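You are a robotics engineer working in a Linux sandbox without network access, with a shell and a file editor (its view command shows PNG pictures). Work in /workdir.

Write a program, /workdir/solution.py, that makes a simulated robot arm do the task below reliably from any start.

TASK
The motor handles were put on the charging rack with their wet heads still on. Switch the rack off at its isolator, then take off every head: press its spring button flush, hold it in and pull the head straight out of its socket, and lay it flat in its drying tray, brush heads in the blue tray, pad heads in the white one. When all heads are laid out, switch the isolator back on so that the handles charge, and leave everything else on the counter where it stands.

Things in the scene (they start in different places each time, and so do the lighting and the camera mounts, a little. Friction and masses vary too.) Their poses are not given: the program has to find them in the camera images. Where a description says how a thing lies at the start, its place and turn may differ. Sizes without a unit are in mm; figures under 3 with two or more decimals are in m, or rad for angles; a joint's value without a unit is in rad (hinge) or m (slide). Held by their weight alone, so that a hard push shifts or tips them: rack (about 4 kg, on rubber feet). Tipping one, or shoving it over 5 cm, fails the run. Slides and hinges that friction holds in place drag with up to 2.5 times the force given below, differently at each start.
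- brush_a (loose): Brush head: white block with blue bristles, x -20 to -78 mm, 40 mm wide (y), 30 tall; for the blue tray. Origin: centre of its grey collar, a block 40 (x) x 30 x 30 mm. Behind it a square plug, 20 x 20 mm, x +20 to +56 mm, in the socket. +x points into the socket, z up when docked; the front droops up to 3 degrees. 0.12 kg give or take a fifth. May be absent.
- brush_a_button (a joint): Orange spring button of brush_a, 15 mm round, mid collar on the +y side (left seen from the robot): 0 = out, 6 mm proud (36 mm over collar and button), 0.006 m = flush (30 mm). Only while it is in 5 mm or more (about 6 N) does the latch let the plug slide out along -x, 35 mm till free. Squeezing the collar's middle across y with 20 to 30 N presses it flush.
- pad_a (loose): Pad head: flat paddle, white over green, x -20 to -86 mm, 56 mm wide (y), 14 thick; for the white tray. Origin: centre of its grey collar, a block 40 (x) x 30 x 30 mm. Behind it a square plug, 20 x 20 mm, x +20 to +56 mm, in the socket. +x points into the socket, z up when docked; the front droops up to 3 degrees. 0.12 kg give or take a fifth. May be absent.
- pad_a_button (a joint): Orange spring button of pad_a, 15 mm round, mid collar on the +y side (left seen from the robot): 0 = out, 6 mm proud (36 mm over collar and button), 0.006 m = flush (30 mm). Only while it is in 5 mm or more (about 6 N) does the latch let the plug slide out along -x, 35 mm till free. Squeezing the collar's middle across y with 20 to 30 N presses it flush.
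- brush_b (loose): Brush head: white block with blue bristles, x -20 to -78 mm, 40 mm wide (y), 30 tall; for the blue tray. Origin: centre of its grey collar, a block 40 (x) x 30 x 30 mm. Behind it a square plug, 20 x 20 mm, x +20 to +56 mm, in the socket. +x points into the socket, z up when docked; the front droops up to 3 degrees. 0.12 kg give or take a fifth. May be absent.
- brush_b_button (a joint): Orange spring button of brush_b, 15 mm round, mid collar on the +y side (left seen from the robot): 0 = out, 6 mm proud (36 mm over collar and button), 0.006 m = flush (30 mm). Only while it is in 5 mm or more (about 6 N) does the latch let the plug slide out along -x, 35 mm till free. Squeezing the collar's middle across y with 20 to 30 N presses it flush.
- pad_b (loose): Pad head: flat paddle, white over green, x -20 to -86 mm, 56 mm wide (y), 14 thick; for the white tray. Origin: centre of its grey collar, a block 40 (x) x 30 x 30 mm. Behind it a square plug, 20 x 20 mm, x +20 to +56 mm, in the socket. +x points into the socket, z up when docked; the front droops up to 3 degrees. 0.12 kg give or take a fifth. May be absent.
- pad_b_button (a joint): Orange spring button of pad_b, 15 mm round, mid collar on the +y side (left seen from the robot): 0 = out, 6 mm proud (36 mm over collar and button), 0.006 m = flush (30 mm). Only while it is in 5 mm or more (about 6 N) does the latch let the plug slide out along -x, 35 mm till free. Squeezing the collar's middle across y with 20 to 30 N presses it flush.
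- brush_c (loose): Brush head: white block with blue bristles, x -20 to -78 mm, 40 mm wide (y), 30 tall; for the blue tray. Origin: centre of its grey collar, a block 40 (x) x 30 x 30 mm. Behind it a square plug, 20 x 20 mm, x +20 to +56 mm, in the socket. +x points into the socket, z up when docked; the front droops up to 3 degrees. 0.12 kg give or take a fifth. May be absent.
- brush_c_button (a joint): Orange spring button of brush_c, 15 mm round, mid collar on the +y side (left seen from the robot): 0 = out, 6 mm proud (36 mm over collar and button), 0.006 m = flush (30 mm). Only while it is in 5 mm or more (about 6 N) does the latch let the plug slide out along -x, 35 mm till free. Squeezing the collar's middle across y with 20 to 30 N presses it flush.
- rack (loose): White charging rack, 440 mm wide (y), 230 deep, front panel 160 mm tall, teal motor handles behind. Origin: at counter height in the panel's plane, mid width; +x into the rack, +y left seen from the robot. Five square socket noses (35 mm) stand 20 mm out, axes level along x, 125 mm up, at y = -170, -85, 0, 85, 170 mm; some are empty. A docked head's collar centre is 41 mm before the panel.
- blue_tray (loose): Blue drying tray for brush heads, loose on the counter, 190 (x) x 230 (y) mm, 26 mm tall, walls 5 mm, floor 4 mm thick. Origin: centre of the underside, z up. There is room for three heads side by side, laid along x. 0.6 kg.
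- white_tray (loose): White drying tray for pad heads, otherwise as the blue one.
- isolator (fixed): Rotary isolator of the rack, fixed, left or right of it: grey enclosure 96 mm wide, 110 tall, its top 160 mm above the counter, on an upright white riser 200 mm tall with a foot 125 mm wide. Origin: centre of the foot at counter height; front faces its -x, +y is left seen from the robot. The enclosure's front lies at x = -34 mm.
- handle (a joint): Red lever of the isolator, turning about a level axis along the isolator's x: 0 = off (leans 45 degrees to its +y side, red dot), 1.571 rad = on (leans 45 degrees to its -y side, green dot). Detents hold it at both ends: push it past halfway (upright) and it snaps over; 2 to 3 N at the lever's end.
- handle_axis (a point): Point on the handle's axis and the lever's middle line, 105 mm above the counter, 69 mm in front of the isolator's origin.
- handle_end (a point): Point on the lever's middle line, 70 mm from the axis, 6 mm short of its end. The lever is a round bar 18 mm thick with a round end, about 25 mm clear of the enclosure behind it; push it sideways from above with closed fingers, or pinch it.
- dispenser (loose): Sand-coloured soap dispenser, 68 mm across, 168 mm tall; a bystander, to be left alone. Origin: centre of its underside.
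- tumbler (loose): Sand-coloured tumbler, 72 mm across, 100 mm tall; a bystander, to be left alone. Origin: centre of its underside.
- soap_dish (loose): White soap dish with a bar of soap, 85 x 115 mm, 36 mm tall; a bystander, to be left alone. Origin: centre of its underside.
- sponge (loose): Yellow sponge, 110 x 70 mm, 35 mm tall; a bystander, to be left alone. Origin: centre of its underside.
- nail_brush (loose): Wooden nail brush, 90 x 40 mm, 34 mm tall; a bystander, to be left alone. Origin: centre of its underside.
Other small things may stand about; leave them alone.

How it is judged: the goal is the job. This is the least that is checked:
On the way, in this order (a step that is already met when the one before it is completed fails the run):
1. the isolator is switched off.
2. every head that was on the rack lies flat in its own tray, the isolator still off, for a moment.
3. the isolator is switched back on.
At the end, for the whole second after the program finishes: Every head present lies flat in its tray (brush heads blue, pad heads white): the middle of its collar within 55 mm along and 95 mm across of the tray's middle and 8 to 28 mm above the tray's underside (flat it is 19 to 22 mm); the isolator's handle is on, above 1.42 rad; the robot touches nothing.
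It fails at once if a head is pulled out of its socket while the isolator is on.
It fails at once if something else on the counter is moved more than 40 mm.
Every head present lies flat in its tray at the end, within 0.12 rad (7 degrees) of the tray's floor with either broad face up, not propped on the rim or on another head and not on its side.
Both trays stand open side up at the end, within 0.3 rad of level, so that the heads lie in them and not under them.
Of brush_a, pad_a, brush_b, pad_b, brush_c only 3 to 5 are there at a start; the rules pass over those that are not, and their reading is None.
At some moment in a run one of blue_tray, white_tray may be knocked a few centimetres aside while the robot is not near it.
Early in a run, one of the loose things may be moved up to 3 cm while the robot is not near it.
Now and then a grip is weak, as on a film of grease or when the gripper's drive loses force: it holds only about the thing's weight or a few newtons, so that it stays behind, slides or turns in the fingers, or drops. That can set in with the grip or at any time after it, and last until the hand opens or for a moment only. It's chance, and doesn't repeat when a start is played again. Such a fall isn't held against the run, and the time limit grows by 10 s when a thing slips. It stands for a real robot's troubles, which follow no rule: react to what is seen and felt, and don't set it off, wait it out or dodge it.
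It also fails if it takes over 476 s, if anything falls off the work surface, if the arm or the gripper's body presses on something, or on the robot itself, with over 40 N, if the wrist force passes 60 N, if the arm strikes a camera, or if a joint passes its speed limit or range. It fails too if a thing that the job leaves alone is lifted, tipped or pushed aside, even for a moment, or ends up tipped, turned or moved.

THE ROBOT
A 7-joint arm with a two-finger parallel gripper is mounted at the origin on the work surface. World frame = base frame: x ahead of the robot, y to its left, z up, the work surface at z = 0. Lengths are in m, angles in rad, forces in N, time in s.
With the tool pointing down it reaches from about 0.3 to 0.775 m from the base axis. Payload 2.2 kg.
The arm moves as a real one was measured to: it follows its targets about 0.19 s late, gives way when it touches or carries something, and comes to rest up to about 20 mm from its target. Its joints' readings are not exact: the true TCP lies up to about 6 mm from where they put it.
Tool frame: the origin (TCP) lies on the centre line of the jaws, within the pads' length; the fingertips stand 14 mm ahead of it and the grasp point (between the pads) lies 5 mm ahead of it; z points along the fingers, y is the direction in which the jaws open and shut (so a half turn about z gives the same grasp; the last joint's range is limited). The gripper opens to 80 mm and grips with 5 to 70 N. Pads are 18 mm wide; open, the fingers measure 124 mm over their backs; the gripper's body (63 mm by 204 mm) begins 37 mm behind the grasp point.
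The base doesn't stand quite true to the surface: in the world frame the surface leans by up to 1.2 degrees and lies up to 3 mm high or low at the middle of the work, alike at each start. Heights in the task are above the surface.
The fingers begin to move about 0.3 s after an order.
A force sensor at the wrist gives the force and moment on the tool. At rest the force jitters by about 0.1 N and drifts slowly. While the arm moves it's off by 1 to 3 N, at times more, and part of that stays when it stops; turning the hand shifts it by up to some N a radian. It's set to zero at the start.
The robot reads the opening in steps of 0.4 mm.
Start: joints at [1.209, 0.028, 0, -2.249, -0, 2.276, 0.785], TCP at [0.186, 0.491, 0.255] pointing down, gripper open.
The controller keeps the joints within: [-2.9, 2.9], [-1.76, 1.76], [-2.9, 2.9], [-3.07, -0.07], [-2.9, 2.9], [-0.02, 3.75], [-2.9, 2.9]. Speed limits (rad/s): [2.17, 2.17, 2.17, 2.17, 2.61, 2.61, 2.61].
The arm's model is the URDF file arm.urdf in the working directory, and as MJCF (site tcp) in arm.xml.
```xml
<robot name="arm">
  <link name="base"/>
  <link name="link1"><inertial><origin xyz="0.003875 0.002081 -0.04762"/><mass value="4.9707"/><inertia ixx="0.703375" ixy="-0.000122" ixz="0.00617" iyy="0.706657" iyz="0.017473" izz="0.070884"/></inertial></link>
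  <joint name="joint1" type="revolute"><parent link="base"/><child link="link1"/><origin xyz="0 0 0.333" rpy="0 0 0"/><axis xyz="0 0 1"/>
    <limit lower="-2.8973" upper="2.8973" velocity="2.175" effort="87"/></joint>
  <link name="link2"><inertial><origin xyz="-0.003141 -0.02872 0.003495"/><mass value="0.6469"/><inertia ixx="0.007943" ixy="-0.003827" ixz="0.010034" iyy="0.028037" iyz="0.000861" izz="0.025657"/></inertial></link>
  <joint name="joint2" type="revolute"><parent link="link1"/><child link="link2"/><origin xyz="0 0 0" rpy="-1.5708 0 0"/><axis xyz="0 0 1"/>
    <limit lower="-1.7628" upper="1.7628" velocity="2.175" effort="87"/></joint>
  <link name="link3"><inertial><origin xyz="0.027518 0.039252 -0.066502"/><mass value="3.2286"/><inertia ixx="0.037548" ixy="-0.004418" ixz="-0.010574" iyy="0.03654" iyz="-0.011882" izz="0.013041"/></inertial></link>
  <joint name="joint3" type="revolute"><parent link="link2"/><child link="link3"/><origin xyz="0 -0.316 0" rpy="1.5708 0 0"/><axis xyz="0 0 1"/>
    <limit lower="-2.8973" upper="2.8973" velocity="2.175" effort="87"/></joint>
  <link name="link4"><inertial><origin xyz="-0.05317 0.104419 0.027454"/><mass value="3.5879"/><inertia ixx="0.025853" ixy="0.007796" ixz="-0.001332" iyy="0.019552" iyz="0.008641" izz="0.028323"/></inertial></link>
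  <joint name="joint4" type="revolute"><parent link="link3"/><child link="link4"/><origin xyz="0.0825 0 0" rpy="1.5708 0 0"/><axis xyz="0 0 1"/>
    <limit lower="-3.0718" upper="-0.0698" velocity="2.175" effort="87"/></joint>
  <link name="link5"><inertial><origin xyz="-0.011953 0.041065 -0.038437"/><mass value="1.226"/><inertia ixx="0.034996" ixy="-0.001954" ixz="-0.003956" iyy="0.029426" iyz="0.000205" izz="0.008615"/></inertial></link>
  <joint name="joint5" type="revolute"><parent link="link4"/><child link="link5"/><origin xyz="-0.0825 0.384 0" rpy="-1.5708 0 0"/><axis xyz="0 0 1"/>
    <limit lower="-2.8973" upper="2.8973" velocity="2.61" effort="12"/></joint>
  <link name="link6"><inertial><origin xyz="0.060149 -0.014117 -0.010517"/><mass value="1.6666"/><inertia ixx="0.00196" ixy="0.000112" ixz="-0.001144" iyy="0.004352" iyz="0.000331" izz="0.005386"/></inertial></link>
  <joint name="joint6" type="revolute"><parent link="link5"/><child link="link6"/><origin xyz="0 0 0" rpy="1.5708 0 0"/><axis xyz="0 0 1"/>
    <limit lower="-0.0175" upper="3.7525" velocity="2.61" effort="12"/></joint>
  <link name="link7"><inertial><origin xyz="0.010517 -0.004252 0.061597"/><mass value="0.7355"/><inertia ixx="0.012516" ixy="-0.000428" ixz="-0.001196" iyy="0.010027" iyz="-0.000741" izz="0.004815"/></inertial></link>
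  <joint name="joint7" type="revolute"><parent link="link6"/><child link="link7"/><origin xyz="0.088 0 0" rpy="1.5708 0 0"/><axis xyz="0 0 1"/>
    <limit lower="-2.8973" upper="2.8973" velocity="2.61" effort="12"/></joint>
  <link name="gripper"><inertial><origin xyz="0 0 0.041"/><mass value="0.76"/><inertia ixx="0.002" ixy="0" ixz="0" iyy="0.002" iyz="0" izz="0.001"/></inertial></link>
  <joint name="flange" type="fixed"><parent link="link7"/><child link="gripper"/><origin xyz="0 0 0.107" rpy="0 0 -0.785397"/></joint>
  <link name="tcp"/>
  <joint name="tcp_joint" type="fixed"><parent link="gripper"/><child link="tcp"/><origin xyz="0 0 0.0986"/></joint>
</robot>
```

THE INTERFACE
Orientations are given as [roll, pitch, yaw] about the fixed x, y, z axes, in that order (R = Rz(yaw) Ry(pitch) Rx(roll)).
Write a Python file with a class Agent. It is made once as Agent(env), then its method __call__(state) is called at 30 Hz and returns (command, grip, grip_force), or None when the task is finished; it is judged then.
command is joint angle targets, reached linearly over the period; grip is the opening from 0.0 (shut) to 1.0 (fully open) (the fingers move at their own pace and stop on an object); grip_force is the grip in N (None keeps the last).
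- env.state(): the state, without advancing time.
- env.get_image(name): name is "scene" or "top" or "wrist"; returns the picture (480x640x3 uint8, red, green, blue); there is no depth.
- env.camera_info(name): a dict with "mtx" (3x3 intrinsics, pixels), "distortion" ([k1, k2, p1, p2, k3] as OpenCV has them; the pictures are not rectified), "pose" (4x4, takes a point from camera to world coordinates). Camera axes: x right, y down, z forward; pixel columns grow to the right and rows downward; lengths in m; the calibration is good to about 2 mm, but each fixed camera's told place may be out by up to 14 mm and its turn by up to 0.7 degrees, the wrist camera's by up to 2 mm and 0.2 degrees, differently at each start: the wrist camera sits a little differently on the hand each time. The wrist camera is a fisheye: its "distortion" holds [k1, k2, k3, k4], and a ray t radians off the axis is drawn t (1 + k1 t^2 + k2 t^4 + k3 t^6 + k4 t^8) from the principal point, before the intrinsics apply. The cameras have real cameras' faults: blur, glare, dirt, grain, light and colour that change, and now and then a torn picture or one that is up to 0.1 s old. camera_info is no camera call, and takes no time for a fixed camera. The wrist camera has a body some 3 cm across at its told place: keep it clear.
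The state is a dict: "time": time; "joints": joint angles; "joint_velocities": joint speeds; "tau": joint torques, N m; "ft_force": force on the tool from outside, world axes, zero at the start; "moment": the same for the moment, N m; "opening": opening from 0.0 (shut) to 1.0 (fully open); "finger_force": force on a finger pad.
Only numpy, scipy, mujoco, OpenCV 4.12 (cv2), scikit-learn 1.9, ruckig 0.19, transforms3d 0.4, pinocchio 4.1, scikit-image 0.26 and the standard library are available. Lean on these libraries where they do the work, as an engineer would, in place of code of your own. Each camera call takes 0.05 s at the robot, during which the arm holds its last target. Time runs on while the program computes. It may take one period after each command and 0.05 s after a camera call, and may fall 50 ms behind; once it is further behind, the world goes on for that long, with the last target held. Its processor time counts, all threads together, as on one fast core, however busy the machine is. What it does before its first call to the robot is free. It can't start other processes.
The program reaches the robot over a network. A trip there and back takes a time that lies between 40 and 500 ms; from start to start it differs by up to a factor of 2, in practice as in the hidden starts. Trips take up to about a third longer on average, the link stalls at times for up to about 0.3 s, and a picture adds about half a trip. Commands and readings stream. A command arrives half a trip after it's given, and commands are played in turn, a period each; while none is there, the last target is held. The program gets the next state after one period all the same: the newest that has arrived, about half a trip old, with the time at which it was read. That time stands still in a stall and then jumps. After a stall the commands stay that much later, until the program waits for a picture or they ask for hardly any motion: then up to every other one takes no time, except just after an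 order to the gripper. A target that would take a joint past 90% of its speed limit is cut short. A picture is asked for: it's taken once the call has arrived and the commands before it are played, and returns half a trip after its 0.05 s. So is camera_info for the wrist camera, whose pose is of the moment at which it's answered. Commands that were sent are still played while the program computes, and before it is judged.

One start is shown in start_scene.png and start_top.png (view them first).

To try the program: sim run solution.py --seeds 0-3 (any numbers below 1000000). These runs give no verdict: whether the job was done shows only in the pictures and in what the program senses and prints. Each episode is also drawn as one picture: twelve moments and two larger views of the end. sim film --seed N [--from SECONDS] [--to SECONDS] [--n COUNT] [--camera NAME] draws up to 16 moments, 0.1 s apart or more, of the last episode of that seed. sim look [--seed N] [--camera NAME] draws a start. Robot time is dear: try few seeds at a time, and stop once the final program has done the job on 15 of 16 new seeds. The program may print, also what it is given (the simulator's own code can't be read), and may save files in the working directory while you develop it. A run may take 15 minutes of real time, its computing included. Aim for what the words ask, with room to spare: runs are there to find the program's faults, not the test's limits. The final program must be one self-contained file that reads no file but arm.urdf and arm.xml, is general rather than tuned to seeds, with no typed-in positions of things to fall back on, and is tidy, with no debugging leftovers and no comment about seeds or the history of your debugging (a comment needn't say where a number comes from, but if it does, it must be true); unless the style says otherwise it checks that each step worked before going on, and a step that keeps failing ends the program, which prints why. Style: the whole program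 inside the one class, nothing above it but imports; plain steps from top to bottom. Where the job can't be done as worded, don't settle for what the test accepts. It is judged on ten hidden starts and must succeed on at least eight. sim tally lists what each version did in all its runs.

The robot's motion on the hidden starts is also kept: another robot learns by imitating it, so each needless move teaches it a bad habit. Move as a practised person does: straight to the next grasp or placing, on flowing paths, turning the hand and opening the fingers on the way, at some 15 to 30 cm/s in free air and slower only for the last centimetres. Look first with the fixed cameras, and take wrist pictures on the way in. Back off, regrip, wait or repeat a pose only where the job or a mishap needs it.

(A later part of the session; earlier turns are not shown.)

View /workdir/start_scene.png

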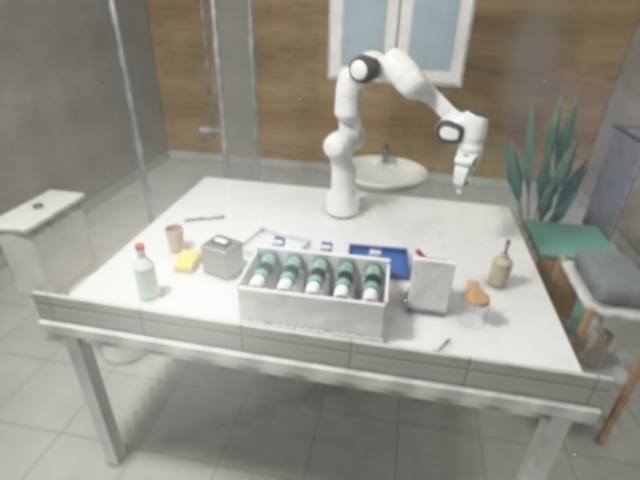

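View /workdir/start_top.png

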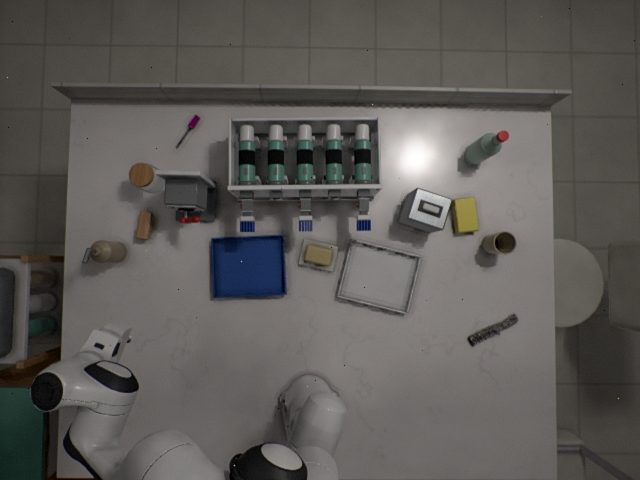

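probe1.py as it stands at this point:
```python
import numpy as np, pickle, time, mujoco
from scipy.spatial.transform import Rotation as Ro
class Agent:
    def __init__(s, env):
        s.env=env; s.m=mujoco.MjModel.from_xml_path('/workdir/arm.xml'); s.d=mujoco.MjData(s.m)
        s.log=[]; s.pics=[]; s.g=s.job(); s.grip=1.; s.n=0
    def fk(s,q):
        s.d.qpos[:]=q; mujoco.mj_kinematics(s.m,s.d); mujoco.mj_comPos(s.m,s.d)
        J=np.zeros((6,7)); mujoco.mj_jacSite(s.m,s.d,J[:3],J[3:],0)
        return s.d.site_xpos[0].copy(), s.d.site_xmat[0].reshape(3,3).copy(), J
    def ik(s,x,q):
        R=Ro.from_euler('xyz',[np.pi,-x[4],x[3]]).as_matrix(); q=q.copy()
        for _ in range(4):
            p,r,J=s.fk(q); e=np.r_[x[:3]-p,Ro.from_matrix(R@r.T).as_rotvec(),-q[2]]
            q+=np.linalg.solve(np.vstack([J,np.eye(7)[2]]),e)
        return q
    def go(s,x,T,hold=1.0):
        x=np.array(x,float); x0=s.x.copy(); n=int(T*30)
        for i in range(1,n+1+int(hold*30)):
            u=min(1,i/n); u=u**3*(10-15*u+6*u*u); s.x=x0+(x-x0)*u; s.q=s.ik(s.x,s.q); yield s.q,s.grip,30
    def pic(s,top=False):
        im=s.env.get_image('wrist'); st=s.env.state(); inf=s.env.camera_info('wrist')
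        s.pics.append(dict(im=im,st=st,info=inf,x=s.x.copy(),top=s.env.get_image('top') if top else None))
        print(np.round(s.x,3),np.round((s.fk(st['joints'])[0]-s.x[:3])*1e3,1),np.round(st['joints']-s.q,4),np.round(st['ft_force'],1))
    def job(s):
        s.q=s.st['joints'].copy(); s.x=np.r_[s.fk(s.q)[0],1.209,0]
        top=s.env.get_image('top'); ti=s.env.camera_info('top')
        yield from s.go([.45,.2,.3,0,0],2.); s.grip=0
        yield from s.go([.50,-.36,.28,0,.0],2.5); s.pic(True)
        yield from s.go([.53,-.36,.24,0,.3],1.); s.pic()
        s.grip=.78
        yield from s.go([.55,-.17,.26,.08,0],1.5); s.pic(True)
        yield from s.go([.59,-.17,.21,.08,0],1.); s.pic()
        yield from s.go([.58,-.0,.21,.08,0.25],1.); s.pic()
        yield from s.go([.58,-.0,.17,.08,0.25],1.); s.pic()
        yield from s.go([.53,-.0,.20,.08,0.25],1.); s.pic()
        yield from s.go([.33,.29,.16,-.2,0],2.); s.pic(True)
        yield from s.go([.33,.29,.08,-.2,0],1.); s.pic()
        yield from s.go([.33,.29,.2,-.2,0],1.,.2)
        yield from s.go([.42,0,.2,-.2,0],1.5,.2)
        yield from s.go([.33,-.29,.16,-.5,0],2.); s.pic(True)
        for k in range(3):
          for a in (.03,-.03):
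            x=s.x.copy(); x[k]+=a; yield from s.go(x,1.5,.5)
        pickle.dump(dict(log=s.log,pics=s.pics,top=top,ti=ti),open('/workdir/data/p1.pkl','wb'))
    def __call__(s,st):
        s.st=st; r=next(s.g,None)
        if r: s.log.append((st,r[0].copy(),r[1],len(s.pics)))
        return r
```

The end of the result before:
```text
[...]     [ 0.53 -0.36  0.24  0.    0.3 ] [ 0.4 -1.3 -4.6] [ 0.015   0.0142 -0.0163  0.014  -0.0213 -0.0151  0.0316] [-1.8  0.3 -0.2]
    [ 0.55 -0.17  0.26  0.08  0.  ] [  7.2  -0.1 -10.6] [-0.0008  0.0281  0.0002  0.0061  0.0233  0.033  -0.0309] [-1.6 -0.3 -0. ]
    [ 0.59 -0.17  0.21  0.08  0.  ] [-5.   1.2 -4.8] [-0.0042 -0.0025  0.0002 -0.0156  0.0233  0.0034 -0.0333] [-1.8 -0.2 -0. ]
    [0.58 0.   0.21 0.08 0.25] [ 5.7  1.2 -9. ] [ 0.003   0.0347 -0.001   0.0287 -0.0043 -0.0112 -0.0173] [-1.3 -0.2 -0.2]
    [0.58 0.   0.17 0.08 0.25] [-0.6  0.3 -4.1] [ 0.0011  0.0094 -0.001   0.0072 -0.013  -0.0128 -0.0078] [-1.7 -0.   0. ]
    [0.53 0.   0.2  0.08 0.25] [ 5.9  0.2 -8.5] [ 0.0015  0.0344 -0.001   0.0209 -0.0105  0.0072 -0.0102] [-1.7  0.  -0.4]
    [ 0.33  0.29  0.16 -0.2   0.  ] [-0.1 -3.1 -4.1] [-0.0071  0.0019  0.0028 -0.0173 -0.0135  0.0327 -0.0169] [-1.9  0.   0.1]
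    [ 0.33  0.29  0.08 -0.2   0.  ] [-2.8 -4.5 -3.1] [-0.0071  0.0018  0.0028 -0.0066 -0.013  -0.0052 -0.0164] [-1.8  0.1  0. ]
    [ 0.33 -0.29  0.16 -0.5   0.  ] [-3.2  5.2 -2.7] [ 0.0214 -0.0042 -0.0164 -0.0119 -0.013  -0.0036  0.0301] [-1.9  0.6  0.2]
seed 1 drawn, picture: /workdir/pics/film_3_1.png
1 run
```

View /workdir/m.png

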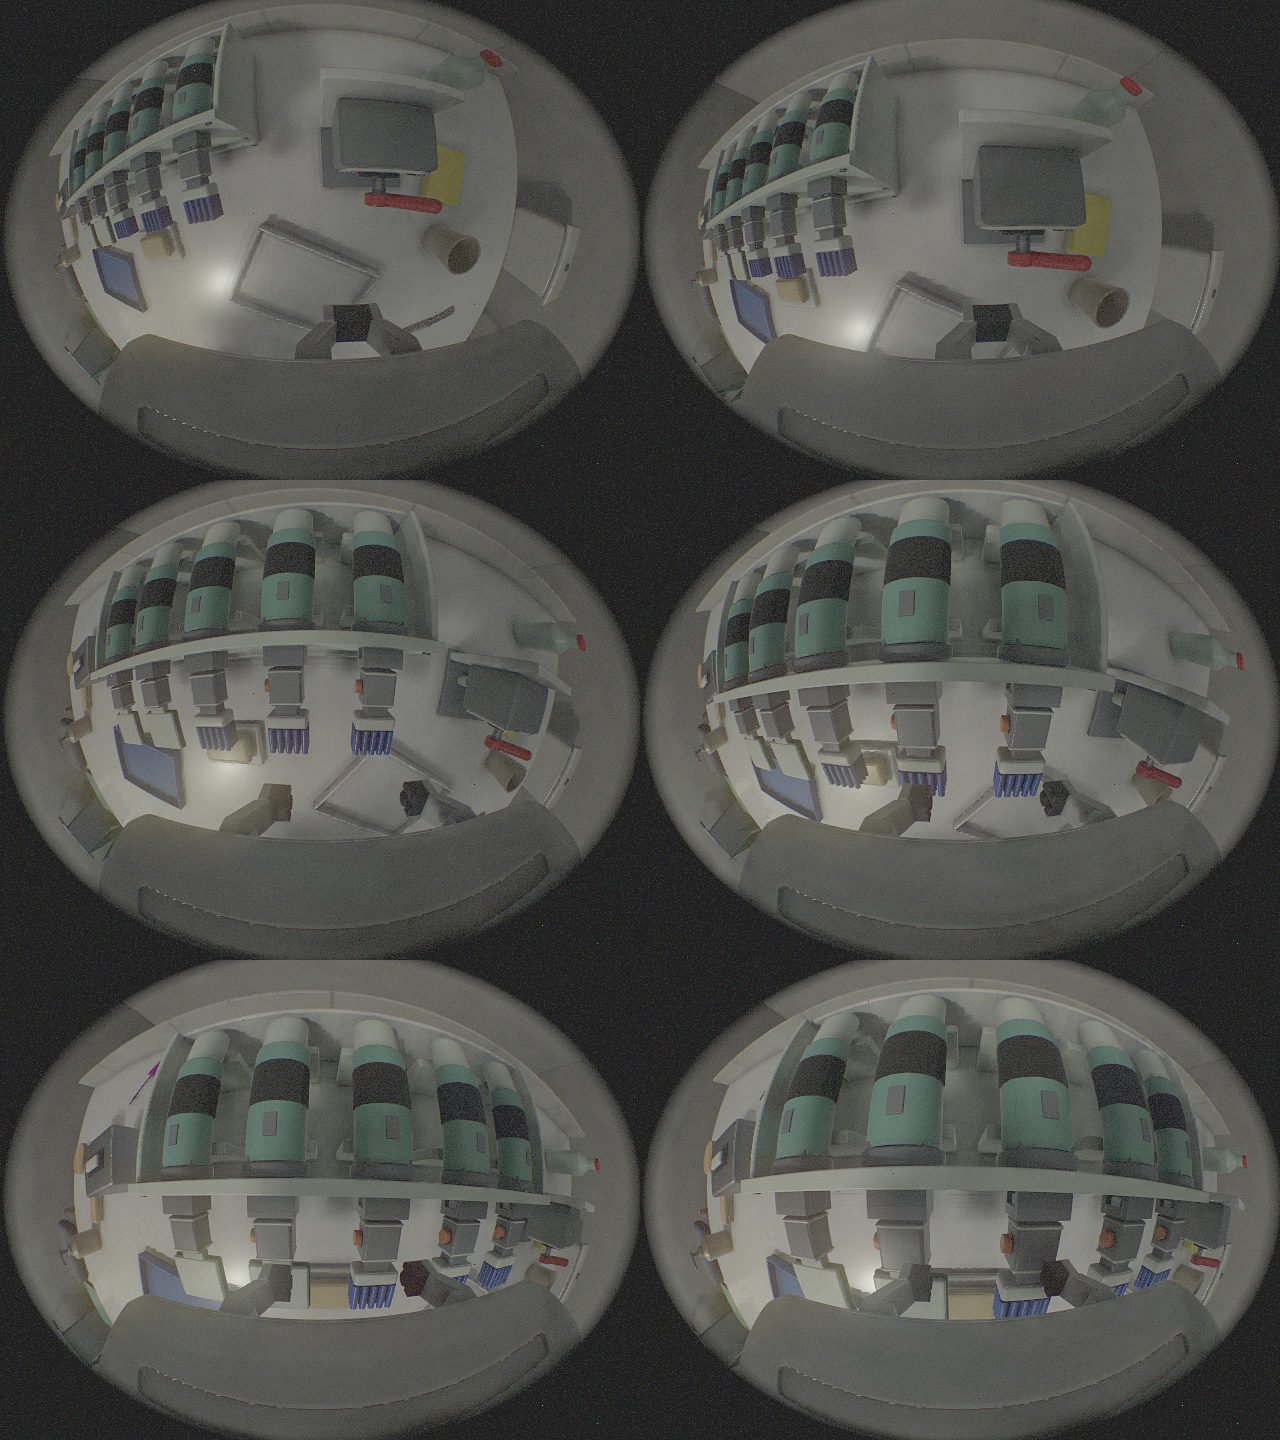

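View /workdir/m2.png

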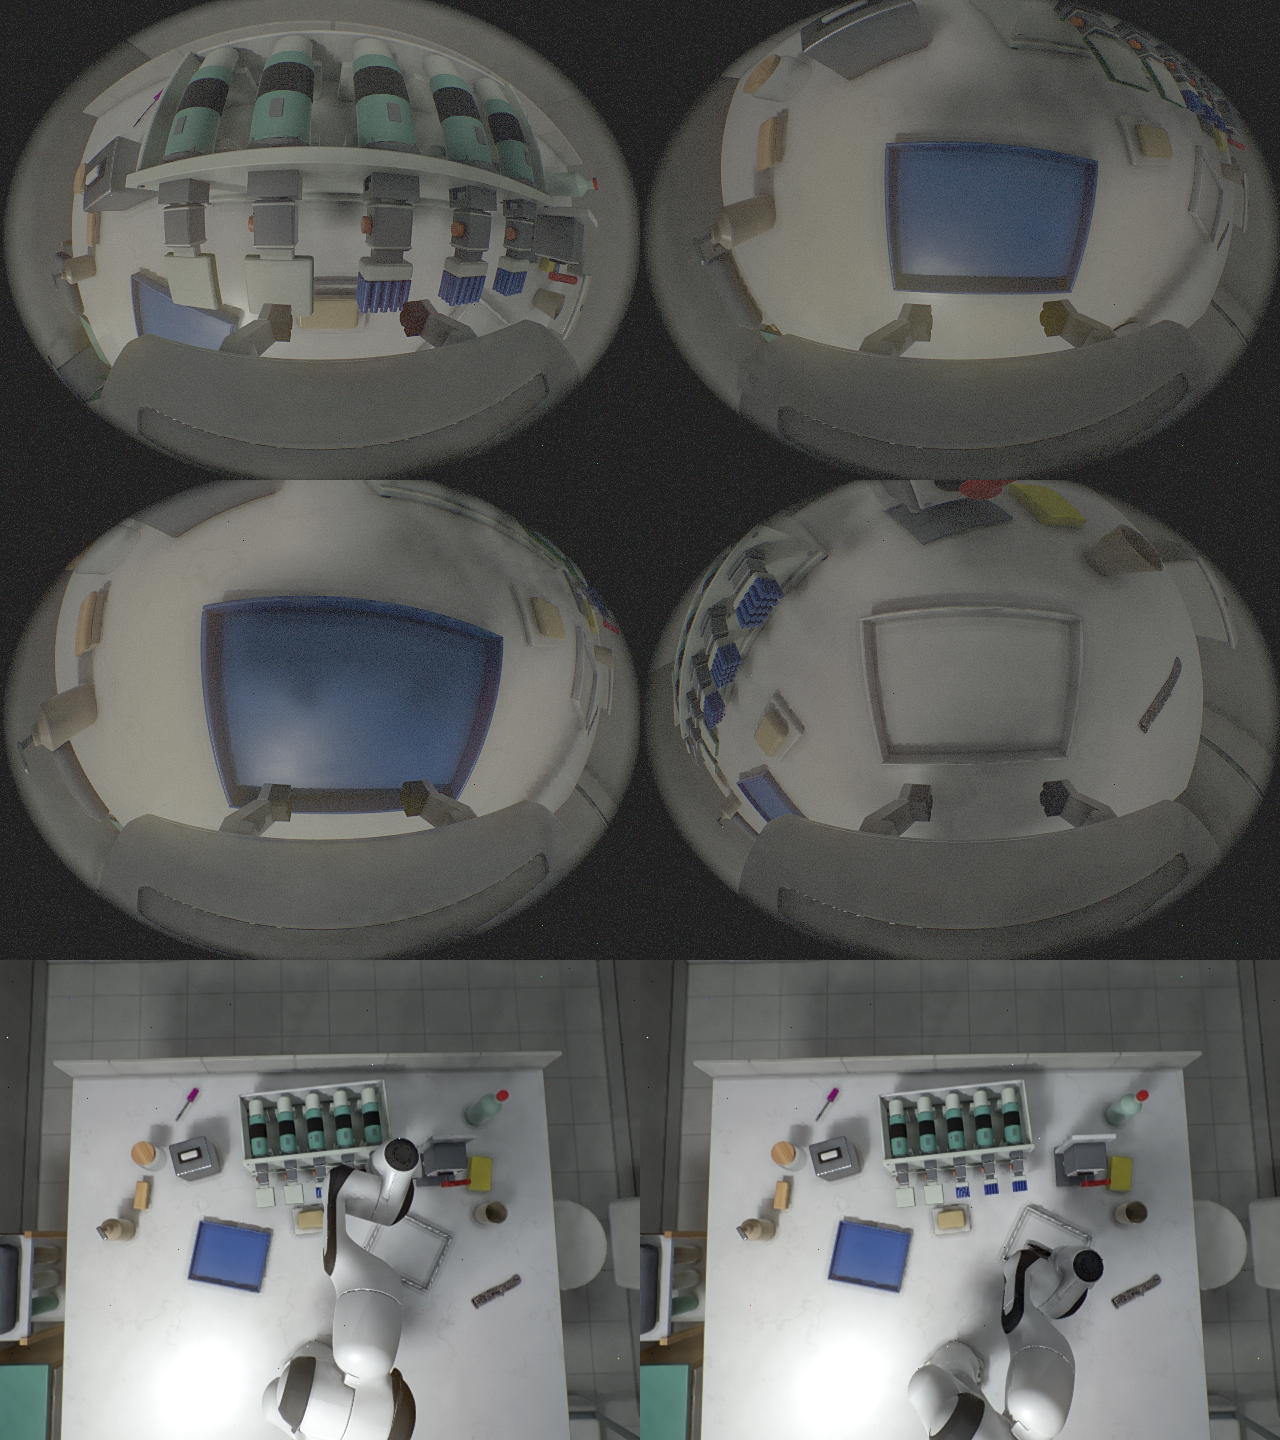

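```bash
cd /workdir; cat > plot.py <<'E'
import cv2,numpy as np
COL=[(0,0,220),(0,150,0),(220,0,0),(0,0,0),(180,0,180),(0,160,200)]
def plot(rows,fn,W=1500,H=170):
    out=[]
    for name,t,ys in rows:
        im=np.full((H,W,3),255,np.uint8); ys=[np.asarray(y) for y in ys]
        lo=min(y.min() for y in ys); hi=max(y.max() for y in ys)+1e-9
        X=lambda v:(v-t[0])/(t[-1]-t[0])*(W-1); Y=lambda v:(H-5)-(v-lo)/(hi-lo)*(H-10)
        st=1 if t[-1]-t[0]<30 else 5
        for k in range(int(t[0])//st*st,int(t[-1])+1,st): cv2.line(im,(int(X(k)),0),(int(X(k)),H),(225,)*3); cv2.putText(im,str(k),(int(X(k)),H-3),0,.35,(90,)*3)
        cv2.line(im,(0,int(Y(0))),(W,int(Y(0))),(170,)*3)
        for y,c in zip(ys,COL): cv2.polylines(im,[np.c_[X(t),Y(y)].astype(np.int32)],False,c,1,cv2.LINE_AA)
        cv2.putText(im,f'{name} [{lo:.3f},{hi:.3f}]',(5,14),0,.5,(0,0,0)); im[-1]=0; out.append(im)
    cv2.imwrite(fn,np.vstack(out))
E
cat > t2.py <<'E'
import pickle,numpy as np,mujoco
from plot import plot
np.set_printoptions(precision=3,suppress=True,linewidth=150)
d=pickle.load(open('data/p1.pkl','rb'));L=d['log']
t=np.array([l[0]['time'] for l in L]);q=np.array([l[0]['joints'] for l in L]);v=np.array([l[0]['joint_velocities'] for l in L]);tau=np.array([l[0]['tau'] for l in L]);c=np.array([l[1] for l in L])
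print(np.round(np.diff(t)[:200],3))
m=mujoco.MjModel.from_xml_path('arm.xml');D=mujoco.MjData(m);g=[]
for a in q: D.qpos[:]=a;mujoco.mj_forward(m,D);g.append(D.qfrc_bias.copy())
g=np.array(g); i=np.arange(len(t))/30
plot([(f'j{k+1}',i,[(c-q)[:,k],v[:,k]*.45]) for k in range(7)],'m.png')
plot([(f'j{k+1}',i,[(tau-g)[:,k]]) for k in range(7)],'m2.png')
E
python t2.py
```

View /workdir/m.png

View /workdir/m2.png

```text
[0.35  0.042 0.025 0.042 0.033 0.017 0.05  0.033 0.033 0.033 0.025 0.042 0.025 0.033 0.033 0.042 0.033 0.025 0.033 0.033 0.042 0.033 0.025 0.033
 0.033 0.042 0.033 0.025 0.042 0.033 0.033 0.025 0.042 0.033 0.025 0.042 0.033 0.033 0.025 0.042 0.033 0.033 0.033 0.033 0.017 0.05  0.033 0.025
 0.033 0.033 0.033 0.042 0.025 0.042 0.025 0.033 0.033 0.042 0.033 0.033 0.025 0.033 0.033 0.042 0.033 0.025 0.033 0.033 0.033 0.033 0.033 0.033
 0.033 0.033 0.042 0.025 0.033 0.033 0.042 0.025 0.042 0.033 0.017 0.05  0.033 0.033 0.025 0.042 0.025 0.042 0.025 0.033 0.033 0.042 0.025 0.042
 0.033 0.025 0.042 0.025 0.042 0.033 0.025 0.042 0.025 0.033 0.042 0.033 0.033 0.025 0.042 0.025 0.033 0.033 0.042 0.025 0.042 0.025 0.033 0.042
 0.025 0.033 0.033 0.042 0.025 0.033 0.033 0.042 0.033 0.033 0.033 0.025 0.042 0.025 0.033 0.042 0.025 0.042 0.025 0.033 0.033 0.033 0.033 0.042
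 0.025 0.042 0.033 0.025 0.033 0.042 0.033 0.033 0.033 0.033 0.033 0.025 0.033 0.033 0.042 0.025 0.033 0.042 0.033 0.033 0.025 0.042 0.033 0.033
 0.033 0.025 0.033 0.033 0.042 0.025 0.025 0.042 0.033 0.042 0.033 0.025 0.033 0.042 0.025 0.033 0.042 0.033 0.033 0.033 0.025 0.033 0.042 0.025
 0.033 0.042 0.033 1.183 0.033 0.033 0.033 0.033]
```

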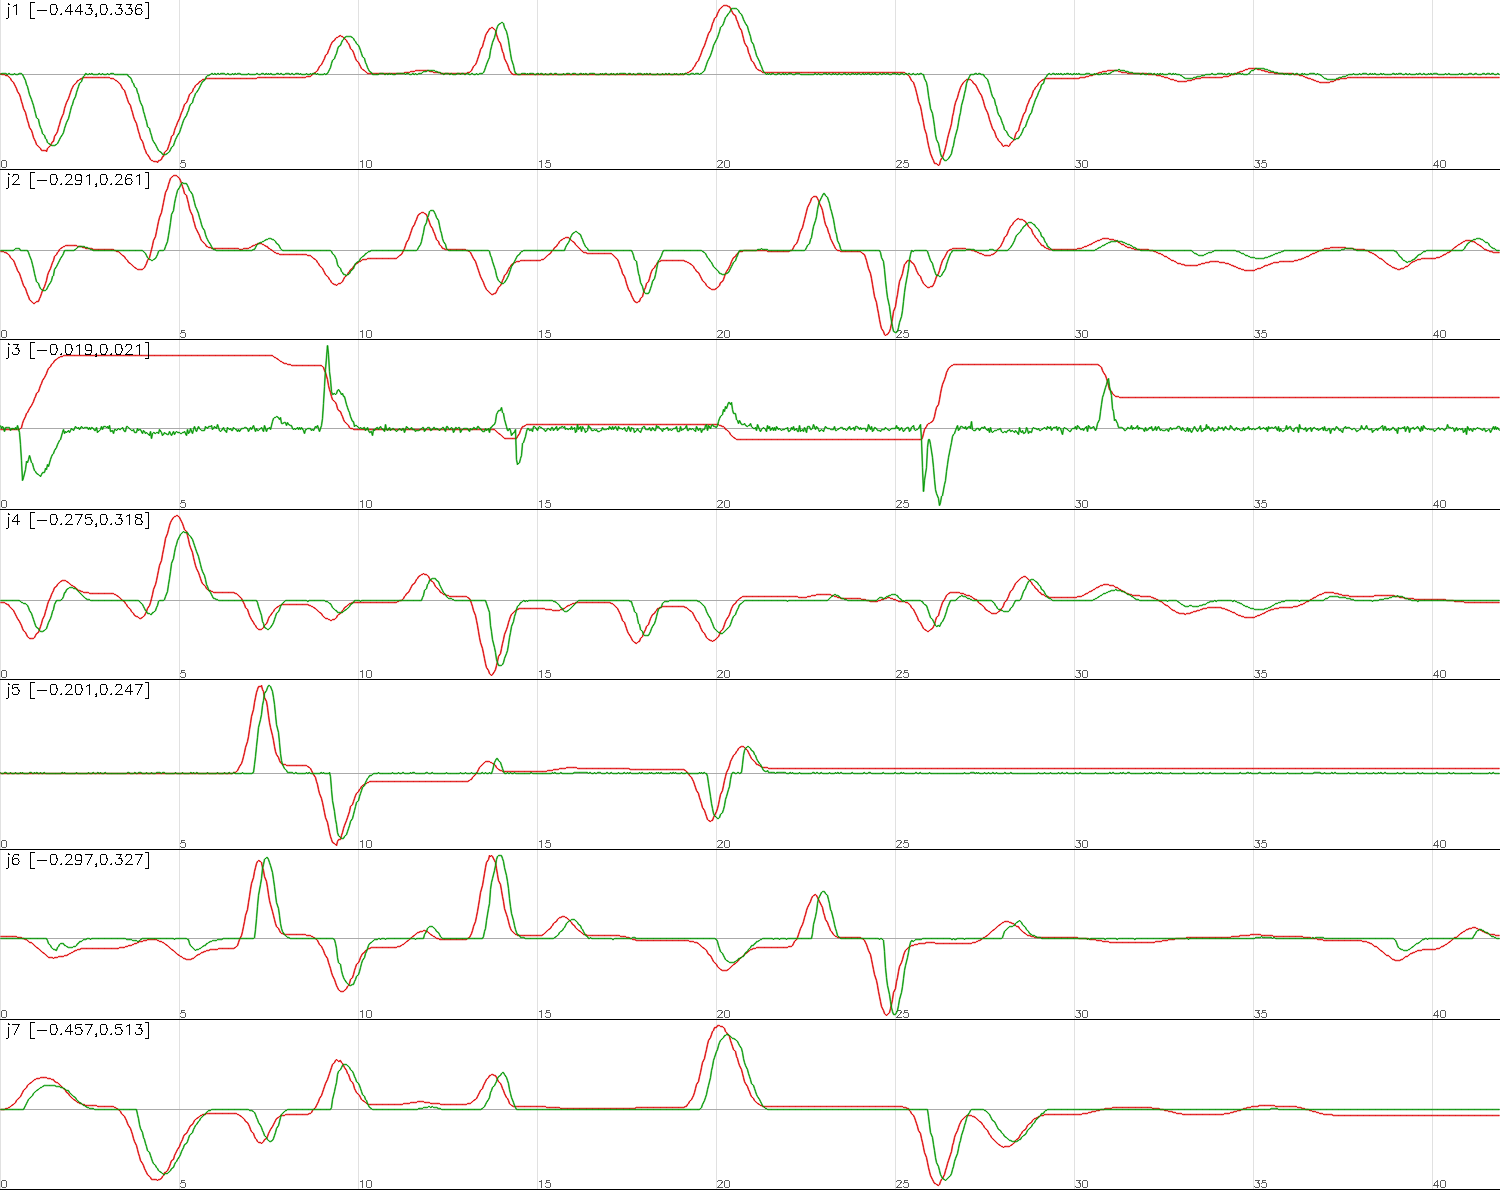

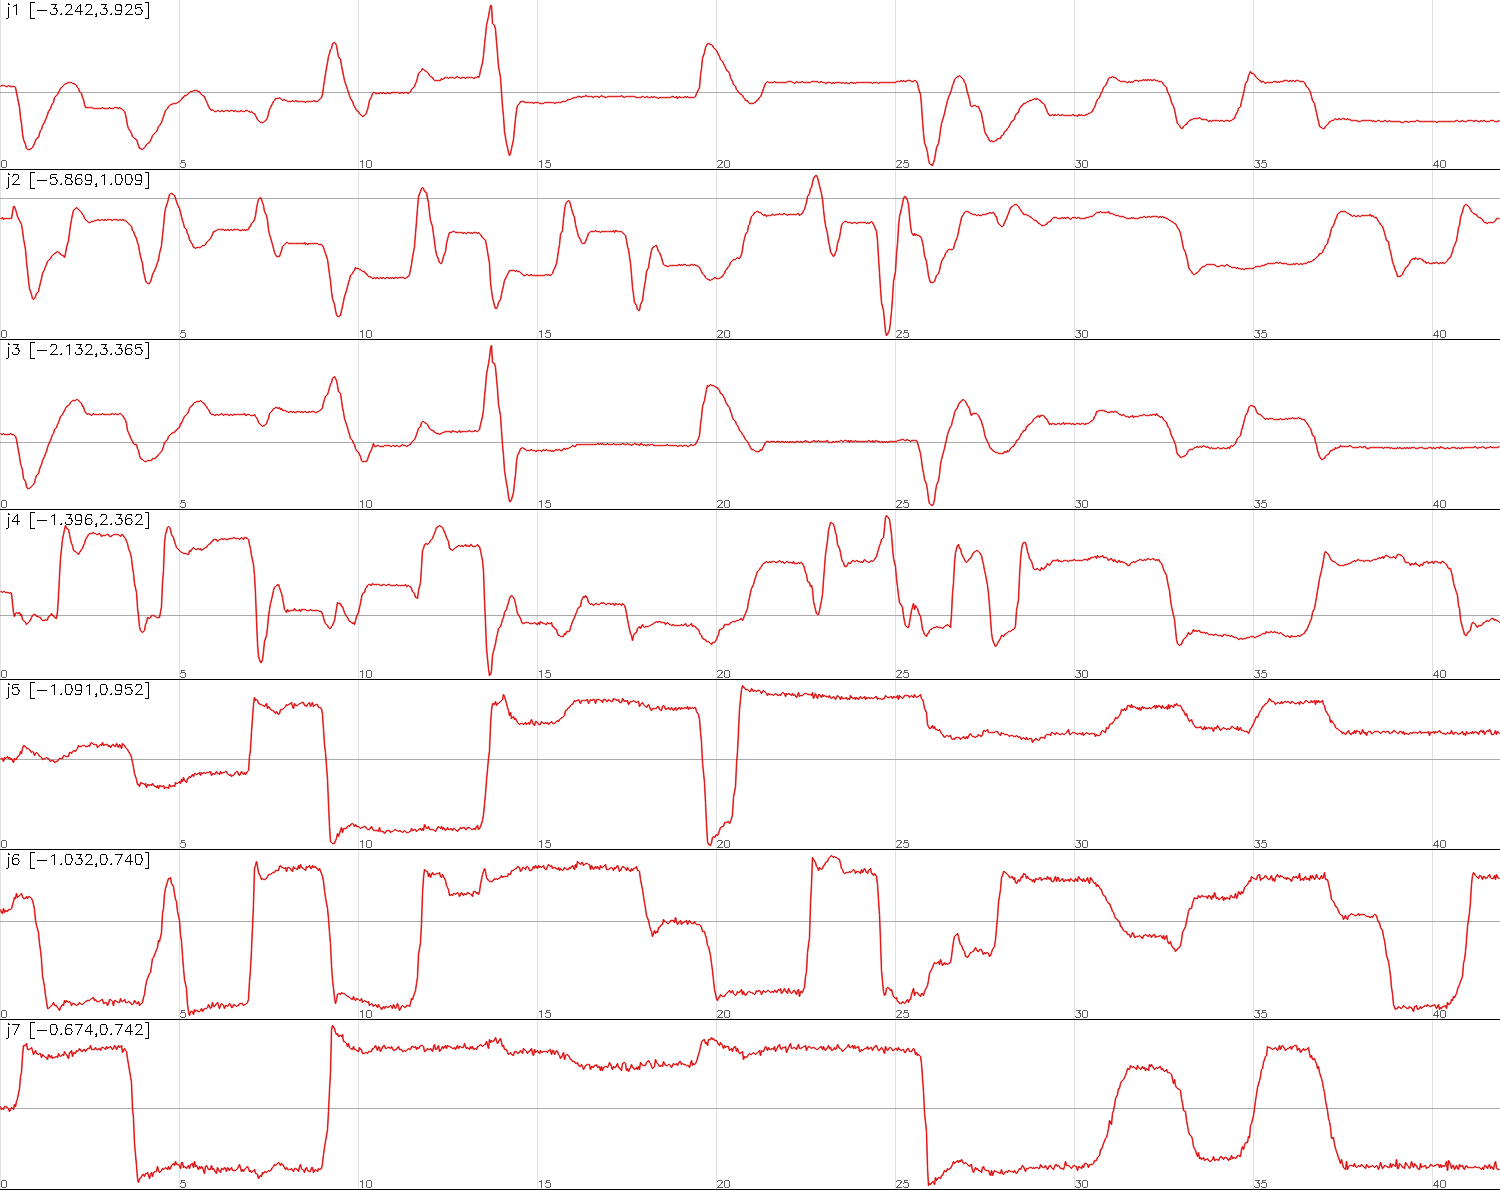

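```bash
cd /workdir; cat >> t2.py <<'E'
Js=[];Ms=[]
for a in q:
    D.qpos[:]=a;mujoco.mj_forward(m,D);J=np.zeros((6,7));mujoco.mj_jacSite(m,D,J[:3],J[3:],0);Js.append(J)
Js=np.array(Js)
from scipy.ndimage import gaussian_filter1d as gf
best=None
for off in (0,.0986,.2056):
  J2=Js.copy()
  for k,a in enumerate(q):
    D.qpos[:]=a;mujoco.mj_forward(m,D);J=np.zeros((6,7));p=D.site_xpos[0]-off*D.site_xmat[0].reshape(3,3)[:,2];mujoco.mj_jac(m,D,J[:3],J[3:],p,m.nbody-1);J2[k]=J
  for dl in np.arange(6,12,.5):
    cd=np.stack([np.interp(np.arange(len(t))-dl,np.arange(len(t)),c[:,k]) for k in range(7)],1); e=cd-q
    A=[]
    for z in (e,-v):
        for sl in (slice(0,3),slice(3,6)): A.append(np.einsum('nij,nik,nk->nj',J2[:,sl],J2[:,sl],z))
        for k in range(7): A.append(z*np.eye(7)[k])
    A.append(J2[:,2]); 
    for k in range(7): A.append(np.ones_like(e)*np.eye(7)[k])
    A=np.stack(A,-1)[20:].reshape(-1,len(A)); y=(tau-g)[20:].reshape(-1)
    x=np.linalg.lstsq(A,y,rcond=None)[0]; r=(A@x-y).std()
    if best is None or r<best[0]: best=(r,off,dl,x,(A@x-y).reshape(-1,7).std(0))
  print(best)
# friction
acc=np.gradient(gf(v,1,axis=0),axis=0)*30; R=[]
for k in range(len(t)):
    D.qpos[:]=q[k];D.qvel[:]=v[k];D.qacc[:]=acc[k];mujoco.mj_inverse(m,D);R.append(tau[k]-D.qfrc_inverse)
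R=np.array(R)
for k in range(7):
    s=abs(v[:,k])>.01; A=np.c_[np.sign(v[s,k]),v[s,k],np.ones(s.sum()),Js[s,2,k]*(k in(1,3))]; x=np.linalg.lstsq(A,R[s,k],rcond=None)[0]; print(k,x,(A@x-R[s,k]).std(),s.sum())
E
python t2.py | tail -18
```

```text
 0.033 0.025 0.042 0.025 0.042 0.033 0.025 0.042 0.025 0.033 0.042 0.033 0.033 0.025 0.042 0.025 0.033 0.033 0.042 0.025 0.042 0.025 0.033 0.042
 0.025 0.033 0.033 0.042 0.025 0.033 0.033 0.042 0.033 0.033 0.033 0.025 0.042 0.025 0.033 0.042 0.025 0.042 0.025 0.033 0.033 0.033 0.033 0.042
 0.025 0.042 0.033 0.025 0.033 0.042 0.033 0.033 0.033 0.033 0.033 0.025 0.033 0.033 0.042 0.025 0.033 0.042 0.033 0.033 0.025 0.042 0.033 0.033
 0.033 0.025 0.033 0.033 0.042 0.025 0.025 0.042 0.033 0.042 0.033 0.025 0.033 0.042 0.025 0.033 0.042 0.033 0.033 0.033 0.025 0.033 0.042 0.025
 0.033 0.042 0.033 1.183 0.033 0.033 0.033 0.033]
(np.float64(0.16230920779870253), 0, np.float64(11.0), array([297.477,   6.559,  47.832,  41.306,  42.965,  25.339,  37.398,  26.218,  14.718,  30.044,   1.138,   6.598,   7.686,  -2.62 ,   6.122,
         3.727,   2.915,   1.711,   1.251,   0.112,   0.318,   0.094,  -0.522,   0.041,  -0.106,   0.055]), array([0.214, 0.138, 0.195, 0.2  , 0.113, 0.15 , 0.079]))
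(np.float64(0.10400847056687103), 0.0986, np.float64(11.5), array([397.157,  13.277,  43.411,  30.838,  43.734,  25.487,  35.561,  25.792,  11.043,  34.847,   1.746,   5.36 ,   6.641,   4.668,   5.593,
         2.911,   2.291,   1.138,   0.467,   0.179,   0.08 ,   0.195,  -0.4  ,  -0.007,  -0.107,   0.013]), array([0.187, 0.091, 0.148, 0.083, 0.041, 0.035, 0.029]))
(np.float64(0.10400847056687103), 0.0986, np.float64(11.5), array([397.157,  13.277,  43.411,  30.838,  43.734,  25.487,  35.561,  25.792,  11.043,  34.847,   1.746,   5.36 ,   6.641,   4.668,   5.593,
         2.911,   2.291,   1.138,   0.467,   0.179,   0.08 ,   0.195,  -0.4  ,  -0.007,  -0.107,   0.013]), array([0.187, 0.091, 0.148, 0.083, 0.041, 0.035, 0.029]))
0 [ 0.928 -0.357 -0.258  0.   ] 0.16247580957936023 434
1 [ 1.136 -0.186 -0.236  3.527] 0.11435058781383184 537
2 [0.404 2.546 0.374 0.   ] 0.177074433421311 99
3 [ 0.893 -0.037 -0.822  3.704] 0.11179924234327974 550
4 [ 0.851 -0.209 -0.068  0.   ] 0.04828068105499084 114
5 [ 0.712 -0.044 -0.159  0.   ] 0.06411848836883383 373
6 [ 0.533  0.011 -0.003  0.   ] 0.03889298162493319 375
```

```bash
cd /workdir; cat > t3.py <<'E'
import pickle,cv2,numpy as np
d=pickle.load(open('data/p1.pkl','rb'))
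def z(i,x0,y0,w,h,s):
    im=cv2.GaussianBlur(d['pics'][i]['im'][...,::-1],(0,0),.7).astype(float); im=np.clip(im*2.3,0,255).astype('uint8')
    return cv2.resize(im[y0:y0+h,x0:x0+w],None,fx=s,fy=s,interpolation=cv2.INTER_CUBIC)
cv2.imwrite('m.png',np.vstack([z(6,140,20,400,310,4)]))
cv2.imwrite('m2.png',np.hstack([z(0,290,50,200,200,4),z(1,300,90,200,200,4)]))
print([ (p['im'][150:300,200:440].mean()) for p in d['pics']])
E
python t3.py
```

View /workdir/m.png

View /workdir/m2.png

```text
[np.float64(77.42907407407408), np.float64(67.77957407407408), np.float64(78.76841666666667), np.float64(72.67625), np.float64(69.18425925925926), np.float64(70.58763888888889), np.float64(74.57872222222223), np.float64(58.27027777777778), np.float64(55.92985185185185), np.float64(68.44349074074074)]
```

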